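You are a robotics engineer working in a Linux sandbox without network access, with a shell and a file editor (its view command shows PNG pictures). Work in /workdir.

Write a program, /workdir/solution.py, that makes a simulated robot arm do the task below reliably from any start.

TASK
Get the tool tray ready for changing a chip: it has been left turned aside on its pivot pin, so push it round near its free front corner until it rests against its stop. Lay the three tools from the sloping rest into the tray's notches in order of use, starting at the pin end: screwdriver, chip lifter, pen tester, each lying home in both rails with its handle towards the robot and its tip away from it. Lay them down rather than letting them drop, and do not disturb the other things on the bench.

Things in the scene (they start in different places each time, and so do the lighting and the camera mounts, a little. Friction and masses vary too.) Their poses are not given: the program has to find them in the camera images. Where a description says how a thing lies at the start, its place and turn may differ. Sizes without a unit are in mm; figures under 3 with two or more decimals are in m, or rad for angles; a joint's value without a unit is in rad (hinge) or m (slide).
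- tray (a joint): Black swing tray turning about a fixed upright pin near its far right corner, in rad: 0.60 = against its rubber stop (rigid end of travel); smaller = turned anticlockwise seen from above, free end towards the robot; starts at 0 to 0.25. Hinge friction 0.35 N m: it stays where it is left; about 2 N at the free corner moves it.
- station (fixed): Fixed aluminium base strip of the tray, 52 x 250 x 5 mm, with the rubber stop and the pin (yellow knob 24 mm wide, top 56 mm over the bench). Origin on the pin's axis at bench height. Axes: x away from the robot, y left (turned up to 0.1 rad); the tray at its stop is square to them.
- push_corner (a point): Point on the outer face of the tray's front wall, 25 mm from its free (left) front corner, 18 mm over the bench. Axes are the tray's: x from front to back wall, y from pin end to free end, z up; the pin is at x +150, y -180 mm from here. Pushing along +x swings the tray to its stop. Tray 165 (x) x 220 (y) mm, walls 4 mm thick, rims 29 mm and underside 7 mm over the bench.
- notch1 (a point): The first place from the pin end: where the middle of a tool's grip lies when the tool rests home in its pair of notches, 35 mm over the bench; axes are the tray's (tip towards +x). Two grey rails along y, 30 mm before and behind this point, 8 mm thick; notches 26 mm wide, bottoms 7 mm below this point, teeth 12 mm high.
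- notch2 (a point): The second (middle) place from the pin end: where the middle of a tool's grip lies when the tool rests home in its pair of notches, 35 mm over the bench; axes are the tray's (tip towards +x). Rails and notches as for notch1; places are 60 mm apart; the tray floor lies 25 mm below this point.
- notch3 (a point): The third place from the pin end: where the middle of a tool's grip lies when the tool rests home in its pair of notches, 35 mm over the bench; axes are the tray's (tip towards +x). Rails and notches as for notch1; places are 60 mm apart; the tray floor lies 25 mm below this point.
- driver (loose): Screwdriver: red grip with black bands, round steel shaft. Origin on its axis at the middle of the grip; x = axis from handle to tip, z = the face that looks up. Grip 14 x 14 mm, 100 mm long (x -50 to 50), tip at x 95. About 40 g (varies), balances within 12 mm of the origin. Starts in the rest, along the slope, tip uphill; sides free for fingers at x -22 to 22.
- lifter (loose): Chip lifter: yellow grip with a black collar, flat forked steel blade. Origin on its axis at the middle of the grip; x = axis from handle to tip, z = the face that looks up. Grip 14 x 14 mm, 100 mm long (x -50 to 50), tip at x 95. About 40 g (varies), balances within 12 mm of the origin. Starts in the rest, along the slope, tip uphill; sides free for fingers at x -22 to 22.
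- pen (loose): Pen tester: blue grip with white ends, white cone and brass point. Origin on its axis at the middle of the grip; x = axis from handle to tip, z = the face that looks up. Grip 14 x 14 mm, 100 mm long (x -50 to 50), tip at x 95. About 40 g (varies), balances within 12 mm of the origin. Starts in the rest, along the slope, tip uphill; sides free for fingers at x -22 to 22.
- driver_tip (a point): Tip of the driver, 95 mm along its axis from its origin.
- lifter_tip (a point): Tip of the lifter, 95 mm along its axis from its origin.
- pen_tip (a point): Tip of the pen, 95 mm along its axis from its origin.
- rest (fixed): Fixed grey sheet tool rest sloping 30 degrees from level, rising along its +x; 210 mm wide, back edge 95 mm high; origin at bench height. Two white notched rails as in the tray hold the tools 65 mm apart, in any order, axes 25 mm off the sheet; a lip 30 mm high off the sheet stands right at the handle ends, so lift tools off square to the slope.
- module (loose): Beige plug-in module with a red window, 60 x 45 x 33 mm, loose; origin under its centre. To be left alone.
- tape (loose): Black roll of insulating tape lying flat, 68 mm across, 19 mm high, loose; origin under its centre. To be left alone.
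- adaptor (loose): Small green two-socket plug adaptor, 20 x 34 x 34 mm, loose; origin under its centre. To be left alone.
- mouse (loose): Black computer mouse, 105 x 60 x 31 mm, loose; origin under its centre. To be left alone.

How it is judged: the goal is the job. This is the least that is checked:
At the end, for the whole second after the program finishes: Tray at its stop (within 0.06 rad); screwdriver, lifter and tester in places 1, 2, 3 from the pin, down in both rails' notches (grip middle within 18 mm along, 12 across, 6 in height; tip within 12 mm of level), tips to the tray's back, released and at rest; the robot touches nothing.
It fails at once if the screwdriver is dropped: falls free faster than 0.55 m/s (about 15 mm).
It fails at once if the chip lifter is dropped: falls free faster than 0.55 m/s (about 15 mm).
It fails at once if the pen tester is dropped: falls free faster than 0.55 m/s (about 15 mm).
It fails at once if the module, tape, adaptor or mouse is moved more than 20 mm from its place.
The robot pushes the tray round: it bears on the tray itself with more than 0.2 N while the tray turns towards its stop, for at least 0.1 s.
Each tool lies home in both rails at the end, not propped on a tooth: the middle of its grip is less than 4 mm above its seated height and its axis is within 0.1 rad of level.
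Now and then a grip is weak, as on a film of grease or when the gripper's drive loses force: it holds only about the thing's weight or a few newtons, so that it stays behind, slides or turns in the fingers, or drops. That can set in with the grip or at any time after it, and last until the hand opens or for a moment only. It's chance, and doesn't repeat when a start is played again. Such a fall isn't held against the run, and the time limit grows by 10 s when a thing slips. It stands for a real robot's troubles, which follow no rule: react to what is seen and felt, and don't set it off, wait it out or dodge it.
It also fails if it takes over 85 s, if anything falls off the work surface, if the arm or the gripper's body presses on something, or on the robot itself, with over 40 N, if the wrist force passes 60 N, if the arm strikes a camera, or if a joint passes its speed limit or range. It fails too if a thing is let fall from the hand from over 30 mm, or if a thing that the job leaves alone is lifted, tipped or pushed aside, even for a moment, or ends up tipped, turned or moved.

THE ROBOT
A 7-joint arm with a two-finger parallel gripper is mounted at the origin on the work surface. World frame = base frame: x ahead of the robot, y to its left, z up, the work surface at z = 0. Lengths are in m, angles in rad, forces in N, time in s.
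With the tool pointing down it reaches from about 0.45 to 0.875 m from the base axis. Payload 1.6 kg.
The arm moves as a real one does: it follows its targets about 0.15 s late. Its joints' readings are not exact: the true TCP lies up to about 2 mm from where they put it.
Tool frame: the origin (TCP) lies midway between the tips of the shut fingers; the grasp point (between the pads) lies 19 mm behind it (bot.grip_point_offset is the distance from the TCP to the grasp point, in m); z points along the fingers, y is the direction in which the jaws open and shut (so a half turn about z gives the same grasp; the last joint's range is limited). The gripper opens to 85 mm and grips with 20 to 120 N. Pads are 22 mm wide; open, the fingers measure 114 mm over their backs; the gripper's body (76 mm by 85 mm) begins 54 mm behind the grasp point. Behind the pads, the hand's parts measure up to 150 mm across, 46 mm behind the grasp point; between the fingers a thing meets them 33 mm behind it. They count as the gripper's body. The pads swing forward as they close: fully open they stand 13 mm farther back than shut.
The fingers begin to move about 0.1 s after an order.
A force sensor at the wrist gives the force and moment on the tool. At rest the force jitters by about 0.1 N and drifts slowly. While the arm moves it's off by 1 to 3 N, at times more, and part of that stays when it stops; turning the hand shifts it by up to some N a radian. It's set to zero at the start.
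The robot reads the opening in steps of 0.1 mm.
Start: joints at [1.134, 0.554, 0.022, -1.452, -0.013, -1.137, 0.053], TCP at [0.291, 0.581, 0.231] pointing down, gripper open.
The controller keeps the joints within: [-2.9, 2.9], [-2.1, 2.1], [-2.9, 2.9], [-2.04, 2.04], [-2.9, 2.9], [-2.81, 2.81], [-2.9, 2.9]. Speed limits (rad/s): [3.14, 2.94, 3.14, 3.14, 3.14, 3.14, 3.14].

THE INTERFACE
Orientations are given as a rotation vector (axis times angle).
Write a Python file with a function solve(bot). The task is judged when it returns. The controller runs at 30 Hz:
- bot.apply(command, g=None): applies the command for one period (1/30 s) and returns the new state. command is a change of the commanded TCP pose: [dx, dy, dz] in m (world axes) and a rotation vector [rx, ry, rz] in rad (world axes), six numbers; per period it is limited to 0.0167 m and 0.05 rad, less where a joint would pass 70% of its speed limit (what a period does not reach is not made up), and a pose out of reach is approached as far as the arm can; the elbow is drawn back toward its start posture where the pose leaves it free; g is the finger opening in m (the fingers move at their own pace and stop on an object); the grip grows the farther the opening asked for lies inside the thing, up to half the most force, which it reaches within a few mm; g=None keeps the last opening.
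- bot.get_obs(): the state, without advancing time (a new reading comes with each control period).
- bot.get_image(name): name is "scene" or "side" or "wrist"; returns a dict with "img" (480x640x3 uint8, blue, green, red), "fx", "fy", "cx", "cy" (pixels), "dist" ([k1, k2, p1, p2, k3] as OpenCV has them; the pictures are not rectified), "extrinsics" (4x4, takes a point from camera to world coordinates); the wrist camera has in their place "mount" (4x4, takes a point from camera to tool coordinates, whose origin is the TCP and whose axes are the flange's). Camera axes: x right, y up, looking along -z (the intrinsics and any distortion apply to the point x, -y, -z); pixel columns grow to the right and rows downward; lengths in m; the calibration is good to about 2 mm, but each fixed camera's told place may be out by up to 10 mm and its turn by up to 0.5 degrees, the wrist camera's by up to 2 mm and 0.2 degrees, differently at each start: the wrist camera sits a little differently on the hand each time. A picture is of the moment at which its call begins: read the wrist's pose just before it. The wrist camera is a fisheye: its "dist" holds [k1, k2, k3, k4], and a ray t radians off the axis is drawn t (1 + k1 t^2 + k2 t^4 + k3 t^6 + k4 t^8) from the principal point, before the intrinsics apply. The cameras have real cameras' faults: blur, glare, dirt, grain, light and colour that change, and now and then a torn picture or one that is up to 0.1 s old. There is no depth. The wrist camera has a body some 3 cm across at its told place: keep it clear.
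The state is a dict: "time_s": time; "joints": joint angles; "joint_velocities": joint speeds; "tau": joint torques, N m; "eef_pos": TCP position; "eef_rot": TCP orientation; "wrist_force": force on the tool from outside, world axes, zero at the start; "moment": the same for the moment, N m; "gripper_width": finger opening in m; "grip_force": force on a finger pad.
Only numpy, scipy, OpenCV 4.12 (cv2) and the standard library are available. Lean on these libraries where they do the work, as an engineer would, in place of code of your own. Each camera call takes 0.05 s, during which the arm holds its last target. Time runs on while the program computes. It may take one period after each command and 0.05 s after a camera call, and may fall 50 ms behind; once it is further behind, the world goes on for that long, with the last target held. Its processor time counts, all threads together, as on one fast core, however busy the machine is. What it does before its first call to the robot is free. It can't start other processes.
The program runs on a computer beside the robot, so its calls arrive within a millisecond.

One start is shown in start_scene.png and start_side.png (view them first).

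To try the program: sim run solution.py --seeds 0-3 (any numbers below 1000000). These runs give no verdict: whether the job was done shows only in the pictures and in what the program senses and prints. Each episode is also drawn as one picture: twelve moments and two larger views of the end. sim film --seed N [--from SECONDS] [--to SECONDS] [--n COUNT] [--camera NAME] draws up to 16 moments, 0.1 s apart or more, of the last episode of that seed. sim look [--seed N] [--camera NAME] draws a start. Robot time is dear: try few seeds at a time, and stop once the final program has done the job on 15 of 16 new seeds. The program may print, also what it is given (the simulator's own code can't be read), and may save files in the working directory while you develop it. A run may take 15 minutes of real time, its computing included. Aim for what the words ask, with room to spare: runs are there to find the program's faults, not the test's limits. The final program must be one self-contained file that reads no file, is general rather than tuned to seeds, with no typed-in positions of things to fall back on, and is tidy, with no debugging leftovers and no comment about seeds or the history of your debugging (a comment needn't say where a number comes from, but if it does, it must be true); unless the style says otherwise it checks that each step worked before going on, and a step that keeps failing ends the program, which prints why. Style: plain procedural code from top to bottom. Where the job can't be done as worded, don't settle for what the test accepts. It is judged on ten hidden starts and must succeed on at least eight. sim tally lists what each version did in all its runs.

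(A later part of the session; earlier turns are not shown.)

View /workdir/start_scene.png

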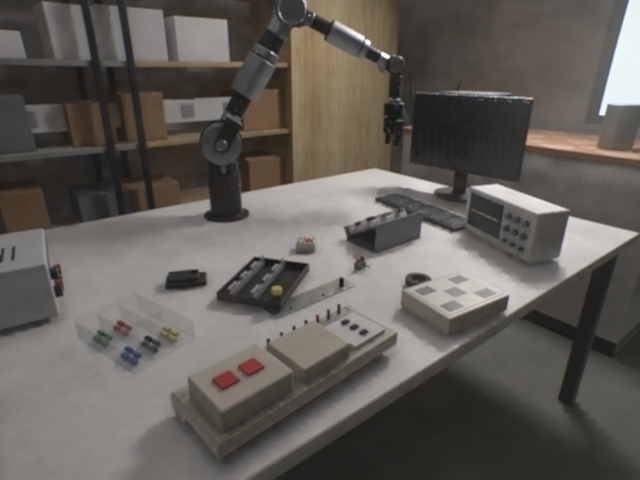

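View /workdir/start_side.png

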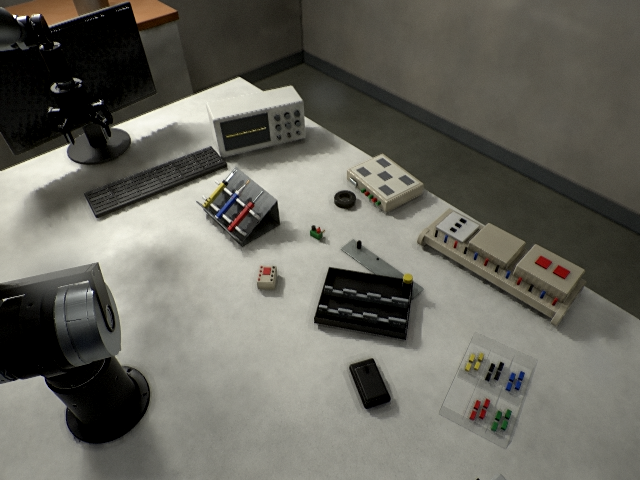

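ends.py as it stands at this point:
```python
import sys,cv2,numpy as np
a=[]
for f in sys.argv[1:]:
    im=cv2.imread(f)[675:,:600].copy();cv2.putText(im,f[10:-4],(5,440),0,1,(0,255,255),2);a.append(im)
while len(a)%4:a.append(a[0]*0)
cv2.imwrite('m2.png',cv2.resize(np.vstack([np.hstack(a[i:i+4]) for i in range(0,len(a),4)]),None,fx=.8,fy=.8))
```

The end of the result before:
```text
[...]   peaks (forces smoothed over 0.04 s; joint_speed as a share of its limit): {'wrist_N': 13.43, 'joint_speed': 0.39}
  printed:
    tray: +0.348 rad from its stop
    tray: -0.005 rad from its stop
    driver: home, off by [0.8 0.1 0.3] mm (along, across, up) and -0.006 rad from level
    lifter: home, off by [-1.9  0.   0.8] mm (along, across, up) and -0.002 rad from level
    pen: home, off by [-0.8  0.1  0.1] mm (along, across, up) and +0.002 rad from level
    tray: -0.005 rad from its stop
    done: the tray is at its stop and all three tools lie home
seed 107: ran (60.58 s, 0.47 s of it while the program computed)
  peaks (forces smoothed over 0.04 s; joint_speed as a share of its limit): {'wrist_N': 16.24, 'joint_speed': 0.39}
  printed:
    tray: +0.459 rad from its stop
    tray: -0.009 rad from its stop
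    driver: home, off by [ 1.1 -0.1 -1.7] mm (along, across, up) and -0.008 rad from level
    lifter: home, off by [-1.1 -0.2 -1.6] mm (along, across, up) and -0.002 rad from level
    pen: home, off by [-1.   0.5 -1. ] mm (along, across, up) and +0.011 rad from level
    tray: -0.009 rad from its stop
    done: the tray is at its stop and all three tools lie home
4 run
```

```bash
cd /workdir; sim run solution.py --seeds 108-111 | grep -v drawn; sim run solution.py --seeds 112-115 | grep -v drawn; python3 ends.py $(ls pics/film_*_1[01][0-9].png | sort -t_ -k3)
```

View /workdir/m2.png

```text
seed 108: ran (60.48 s, 0.36 s of it while the program computed)
  peaks (forces smoothed over 0.04 s; joint_speed as a share of its limit): {'wrist_N': 16.53, 'joint_speed': 0.38}
  printed:
    tray: +0.527 rad from its stop
    tray: -0.007 rad from its stop
    driver: home, off by [ 1.2  0.5 -1.2] mm (along, across, up) and -0.004 rad from level
    lifter: home, off by [-1.2  0.3 -0.8] mm (along, across, up) and -0.001 rad from level
    pen: home, off by [-0.1  0.4 -1.1] mm (along, across, up) and -0.003 rad from level
    tray: -0.008 rad from its stop
    done: the tray is at its stop and all three tools lie home
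seed 109: ran (59.08 s, 0.39 s of it while the program computed)
  peaks (forces smoothed over 0.04 s; joint_speed as a share of its limit): {'wrist_N': 16.41, 'joint_speed': 0.37}
  printed:
    tray: +0.436 rad from its stop
    tray: -0.007 rad from its stop
    driver: home, off by [ 1.8 -1.9 -0. ] mm (along, across, up) and -0.001 rad from level
    lifter: home, off by [ 0.2 -2.1 -0.2] mm (along, across, up) and -0.009 rad from level
    pen: home, off by [ 0.4 -1.9 -0.2] mm (along, across, up) and +0.002 rad from level
    tray: -0.007 rad from its stop
    done: the tray is at its stop and all three tools lie home
seed 110: ran (59.27 s, 0.35 s of it while the program computed)
  peaks (forces smoothed over 0.04 s; joint_speed as a share of its limit): {'wrist_N': 14.16, 'joint_speed': 0.36}
  printed:
    tray: +0.530 rad from its stop
    tray: -0.005 rad from its stop
    driver: home, off by [0.4 0.3 0.8] mm (along, across, up) and +0.004 rad from level
    lifter: home, off by [-1.9  0.2  1.2] mm (along, across, up) and +0.001 rad from level
    pen: home, off by [-1.1  0.3  0.9] mm (along, across, up) and +0.008 rad from level
    tray: -0.005 rad from its stop
    done: the tray is at its stop and all three tools lie home
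seed 111: ran (61.02 s, 0.4 s of it while the program computed)
  peaks (forces smoothed over 0.04 s; joint_speed as a share of its limit): {'wrist_N': 17.83, 'joint_speed': 0.38}
  printed:
    tray: +0.397 rad from its stop
    tray: -0.005 rad from its stop
    driver: home, off by [ 1.6  0.2 -1.2] mm (along, across, up) and -0.003 rad from level
    lifter: home, off by [-0.8  0.1 -0.4] mm (along, across, up) and -0.011 rad from level
    pen: home, off by [ 0.3  0.5 -0.1] mm (along, across, up) and +0.000 rad from level
    tray: -0.006 rad from its stop
    done: the tray is at its stop and all three tools lie home
4 run
seed 112: ran (60.99 s, 0.34 s of it while the program computed)
  peaks (forces smoothed over 0.04 s; joint_speed as a share of its limit): {'wrist_N': 16.5, 'joint_speed': 0.38}
  printed:
    tray: +0.570 rad from its stop
    tray: -0.005 rad from its stop
    driver: home, off by [ 1.7 -0.3 -0.1] mm (along, across, up) and -0.007 rad from level
    lifter: the grip is weak, gripping again
    lifter: home, off by [-0.9 -0.6 -0.1] mm (along, across, up) and -0.000 rad from level
    pen: home, off by [-0.3 -0.5 -0.4] mm (along, across, up) and +0.004 rad from level
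    tray: -0.005 rad from its stop
    done: the tray is at its stop and all three tools lie home
seed 113: ran (61.12 s, 0.4 s of it while the program computed)
  peaks (forces smoothed over 0.04 s; joint_speed as a share of its limit): {'wrist_N': 16.39, 'joint_speed': 0.37}
  printed:
    tray: +0.472 rad from its stop
    tray: -0.005 rad from its stop
    driver: home, off by [ 2.1 -0.2 -1. ] mm (along, across, up) and +0.000 rad from level
    lifter: home, off by [-1.2  0.  -0.6] mm (along, across, up) and -0.005 rad from level
    pen: home, off by [ 0.2 -0.1 -0.5] mm (along, across, up) and +0.002 rad from level
    tray: -0.005 rad from its stop
    done: the tray is at its stop and all three tools lie home
seed 114: ran (61.32 s, 0.4 s of it while the program computed)
  peaks (forces smoothed over 0.04 s; joint_speed as a share of its limit): {'wrist_N': 16.4, 'joint_speed': 0.43}
  printed:
    tray: +0.435 rad from its stop
    tray: -0.004 rad from its stop
    driver: home, off by [ 2.4  0.3 -2.4] mm (along, across, up) and -0.003 rad from level
    lifter: home, off by [ 0.5  0.2 -1.9] mm (along, across, up) and -0.003 rad from level
    pen: home, off by [-0.9  0.7 -1.3] mm (along, across, up) and +0.008 rad from level
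    tray: -0.004 rad from its stop
    done: the tray is at its stop and all three tools lie home
seed 115: ran (62.29 s, 0.34 s of it while the program computed)
  peaks (forces smoothed over 0.04 s; joint_speed as a share of its limit): {'wrist_N': 15.83, 'joint_speed': 0.4}
  printed:
    tray: +0.586 rad from its stop
    tray: -0.008 rad from its stop
    driver: the grip is weak, gripping again
    driver: home, off by [ 2.8  0.2 -3. ] mm (along, across, up) and -0.002 rad from level
    lifter: home, off by [-0.1  0.2 -2.6] mm (along, across, up) and -0.001 rad from level
    pen: home, off by [ 0.9  0.6 -2.5] mm (along, across, up) and +0.014 rad from level
    tray: -0.008 rad from its stop
    done: the tray is at its stop and all three tools lie home
4 run
```

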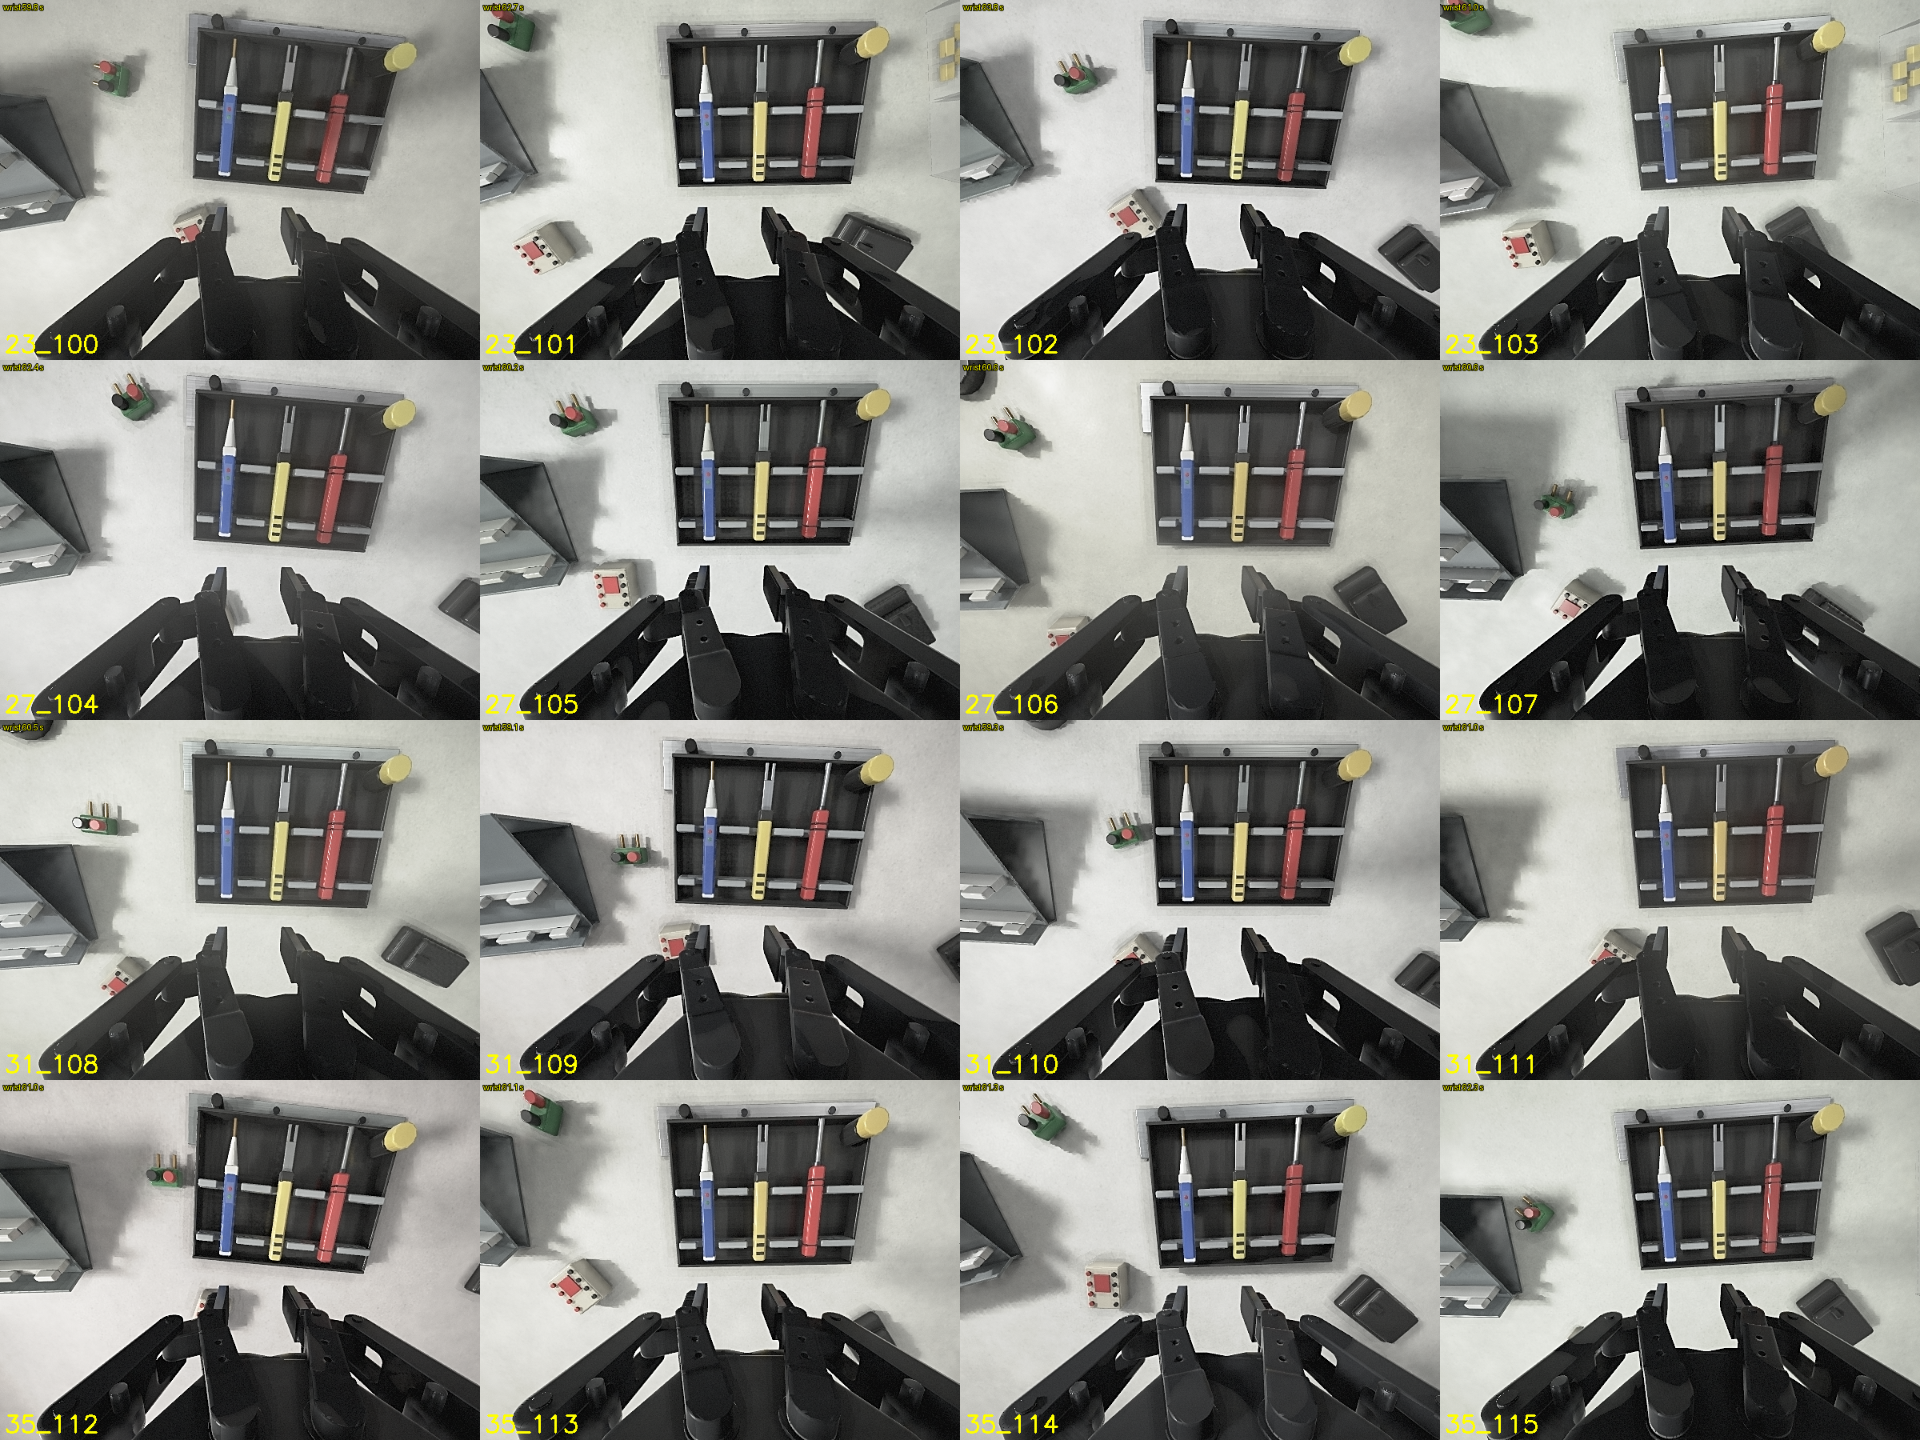

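```bash
cd /workdir; for s in $(seq 100 115); do sim film --seed $s --from 0 --to 13 --n 2 --camera side; done | tee films.txt; python3 -c "
import cv2;print(cv2.imread(open('films.txt').read().split()[-1]).shape)"; sim film --seed 102 --from 5.8 --to 10.5 --n 6 --camera wrist
```

```text
picture: /workdir/pics/part_1_100.png
picture: /workdir/pics/part_2_101.png
picture: /workdir/pics/part_3_102.png
picture: /workdir/pics/part_4_103.png
picture: /workdir/pics/part_5_104.png
picture: /workdir/pics/part_6_105.png
picture: /workdir/pics/part_7_106.png
picture: /workdir/pics/part_8_107.png
picture: /workdir/pics/part_9_108.png
picture: /workdir/pics/part_10_109.png
picture: /workdir/pics/part_11_110.png
picture: /workdir/pics/part_12_111.png
picture: /workdir/pics/part_13_112.png
picture: /workdir/pics/part_14_113.png
picture: /workdir/pics/part_15_114.png
picture: /workdir/pics/part_16_115.png
(450, 1200, 3)
picture: /workdir/pics/part_17_102.png
```

```bash
cd /workdir; python3 - <<'E'
import cv2,numpy as np,glob
out=[]
for s,l in zip(range(100,116),open('films.txt')):
    a=cv2.imread(l.split()[-1])[:,:600]
    b=cv2.imread(glob.glob(f'pics/film_*_{s}.png')[0])[675:,600:]
    g=lambda x:cv2.cvtColor(x,6)[150:400,170:420]
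    im=cv2.resize(np.dstack([g(a),g(b),g(a)]),None,fx=1.9,fy=1.9,interpolation=cv2.INTER_CUBIC);cv2.putText(im,str(s),(5,460),0,1,(0,255,255),2);out.append(im)
cv2.imwrite('m.png',np.vstack([np.hstack(out[i:i+4]) for i in range(0,16,4)]))
E
```

View /workdir/m.png

View /workdir/pics/part_17_102.png

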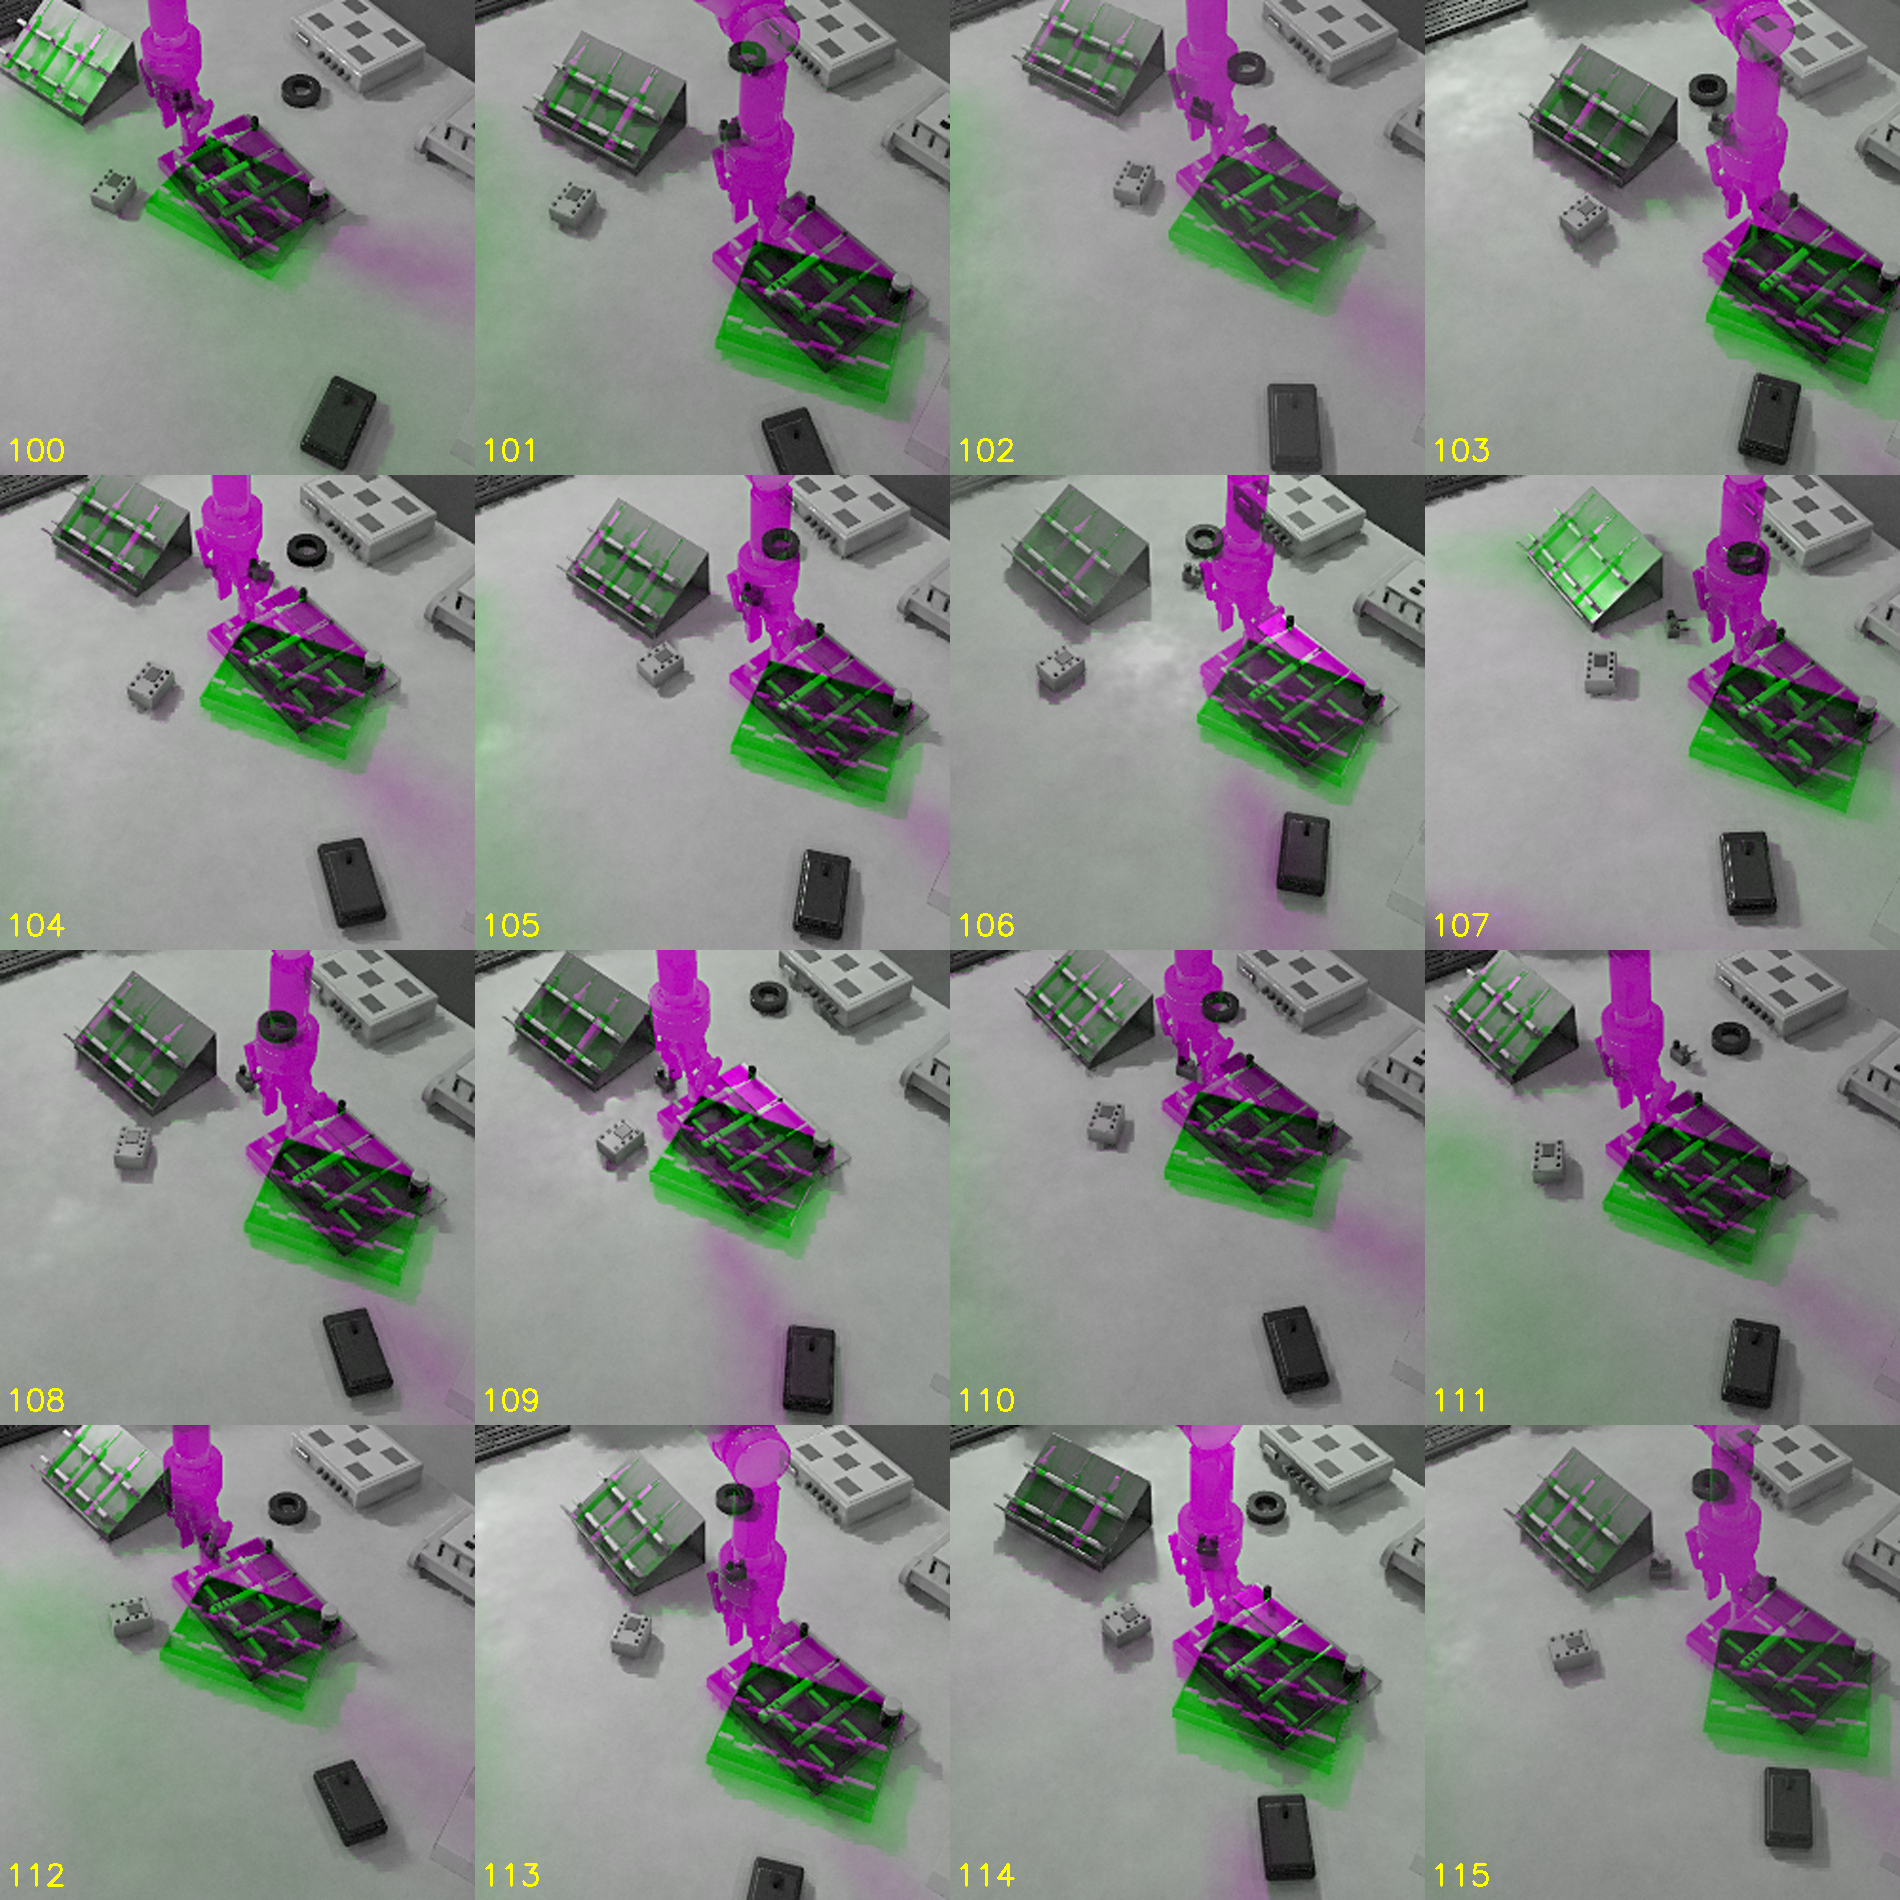

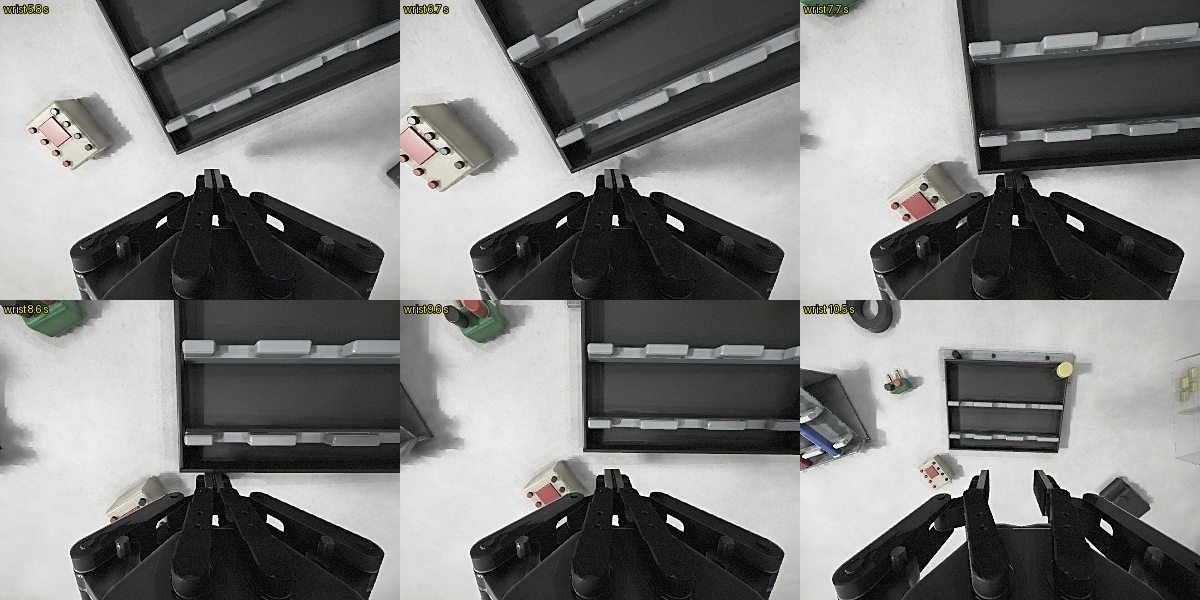

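```bash
cd /workdir; for s in $(seq 100 115); do sim film --seed $s --from 0 --to 59 --n 2 --camera scene; done > films.txt; python3 - <<'E'
import cv2,numpy as np
out=[]
for s,l in zip(range(100,116),open('films.txt')):
    f=cv2.imread(l.split()[-1]);a,b=f[:,:600],f[:,600:]
    g=lambda x:cv2.cvtColor(x,6)[190:300,270:430]
    im=cv2.resize(np.dstack([g(a),g(b),g(a)]),None,fx=3,fy=3,interpolation=cv2.INTER_CUBIC);cv2.putText(im,str(s),(5,320),0,1,(0,255,255),2);out.append(im)
cv2.imwrite('pics/overlay.png',np.vstack([np.hstack(out[i:i+4]) for i in range(0,16,4)]))
E
sim tally; mkdir -p dev; mv t*.py p0.py p1.py v?.py vis.py a_vis.py off.py old2.py mont.py ends.py dev?.py dev.py *.txt m.png m2.png d dev/; rm -rf __pycache__; ls; grep -nE "open\(|seed|pickle" solution.py; wc -l solution.py
```

View /workdir/pics/overlay.png

```text
version 1, p0.py: 1 runs, on seeds 0; peak wrist force 0 N, highest fall 0 mm, largest shift of a thing to be left alone 0 mm
version 2, p1.py: 1 runs, on seeds 0; peak wrist force 1 N, highest fall 0 mm, largest shift of a thing to be left alone 0 mm
version 3, dev.py: 1 runs, on seeds 0; peak wrist force 15 N, highest fall 1 mm, largest shift of a thing to be left alone 0 mm
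version 4, dev.py: 4 runs, on seeds 1-4; peak wrist force 22 N, highest fall 0 mm, largest shift of a thing to be left alone 0 mm
version 5, dev.py: 4 runs, on seeds 4-7; peak wrist force 16 N, highest fall 0 mm, largest shift of a thing to be left alone 0 mm
version 6, devA.py: 2 runs, on seeds 8-9; peak wrist force 64 N, highest fall 42 mm, largest shift of a thing to be left alone 0 mm
version 7, devB.py: 1 runs, on seeds 10; peak wrist force 64 N, highest fall 0 mm, largest shift of a thing to be left alone 0 mm
version 8, devA.py: 2 runs, on seeds 8-9; peak wrist force 23 N, highest fall 92 mm, largest shift of a thing to be left alone 0 mm
version 9, devB.py: 1 runs, on seeds 10; peak wrist force 21 N, highest fall 71 mm, largest shift of a thing to be left alone 1 mm
version 10, devC.py: 1 runs, on seeds 9; peak wrist force 31 N, highest fall 6 mm, largest shift of a thing to be left alone 0 mm
version 11, devD.py: 1 runs, on seeds 10; peak wrist force 21 N, highest fall 0 mm, largest shift of a thing to be left alone 0 mm
version 12, solution.py as it stands: 16 runs, on seeds 100-115; peak wrist force 21 N, highest fall 0 mm, largest shift of a thing to be left alone 0 mm
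dev
pics
solution.py
start_scene.png
start_side.png
704 solution.py
```

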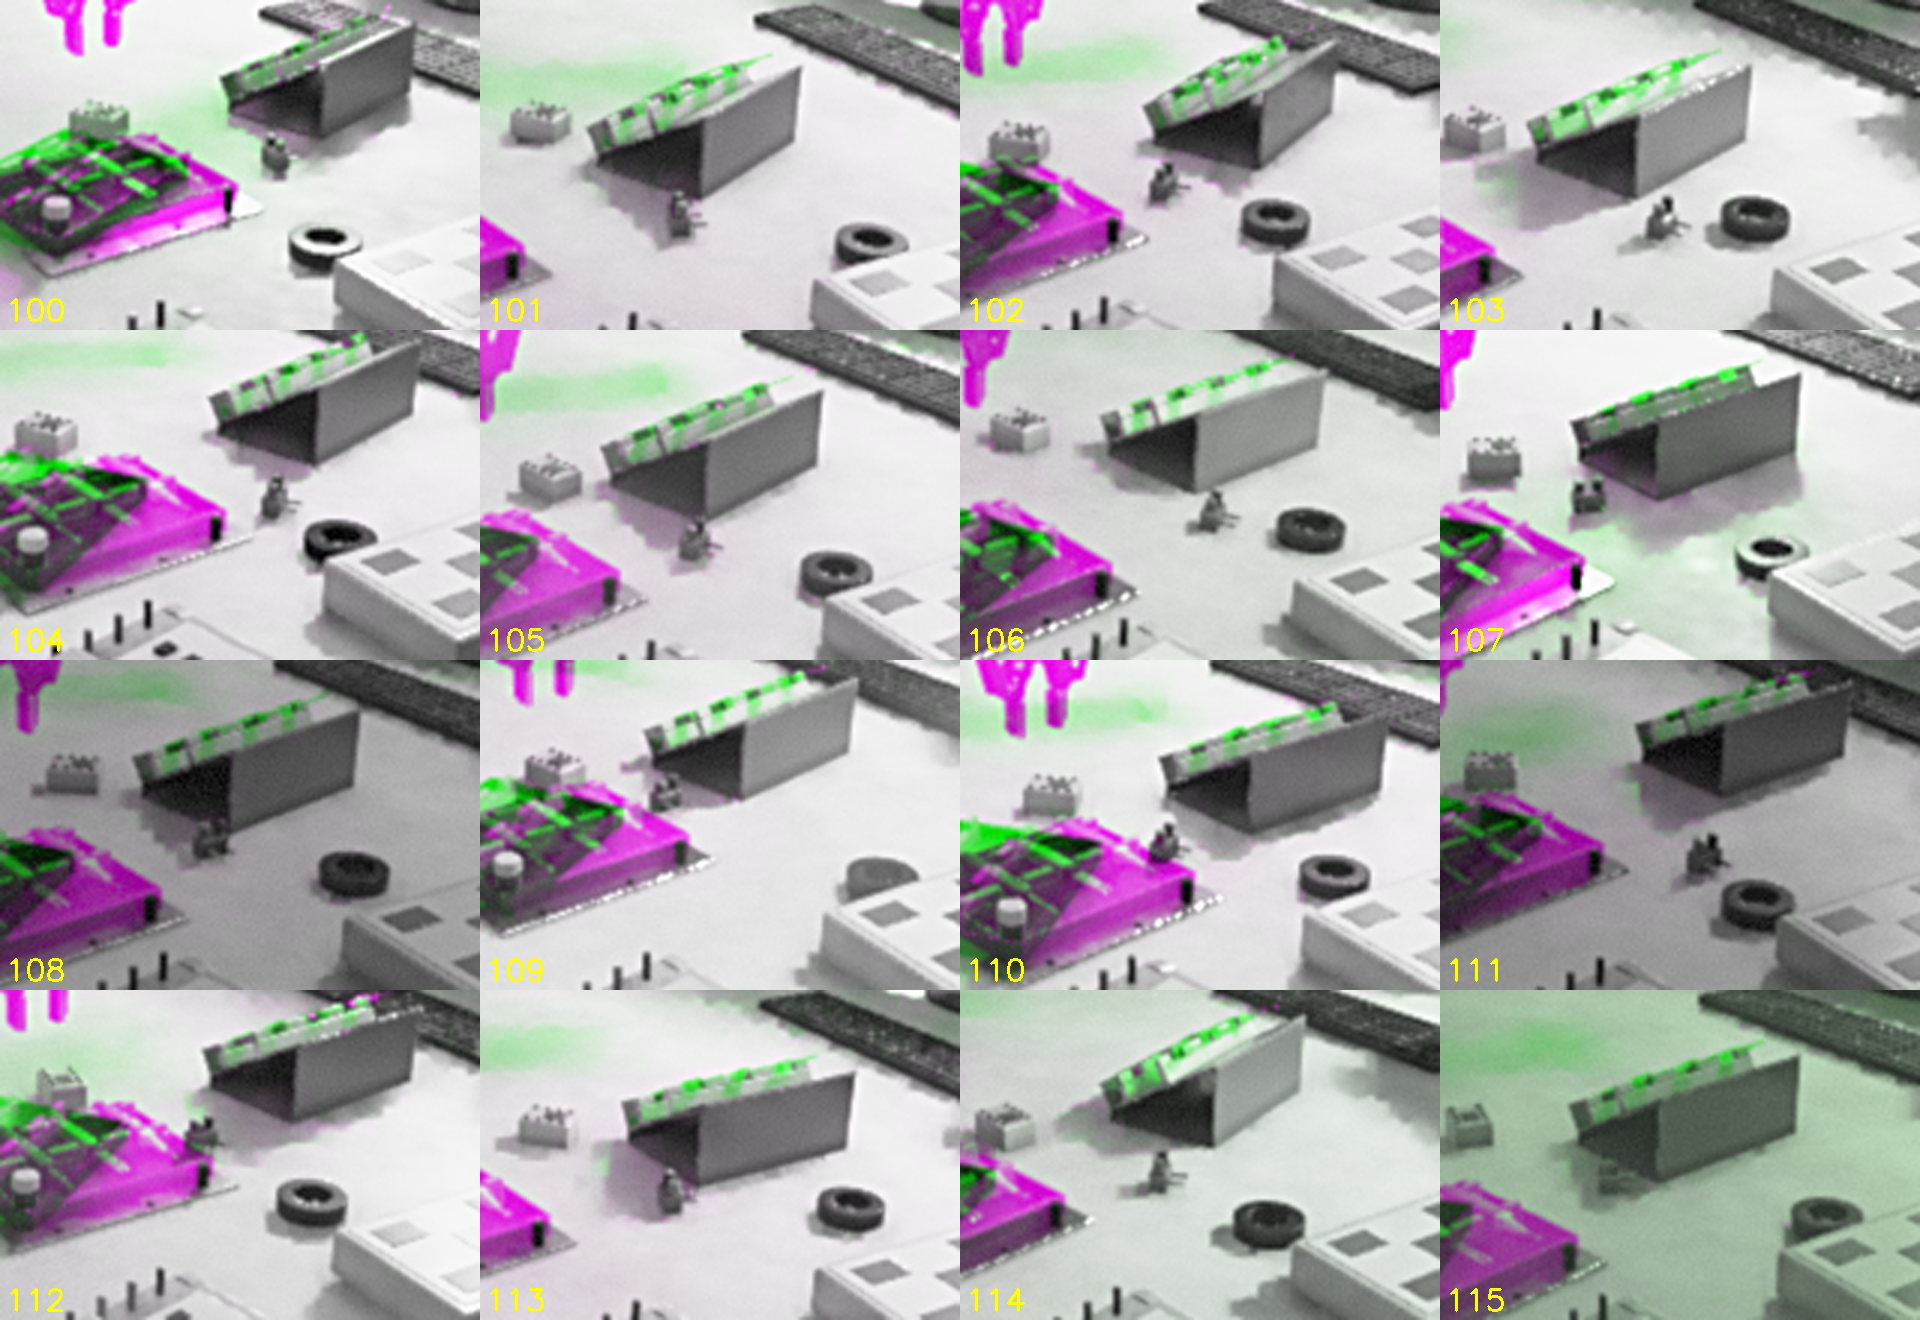

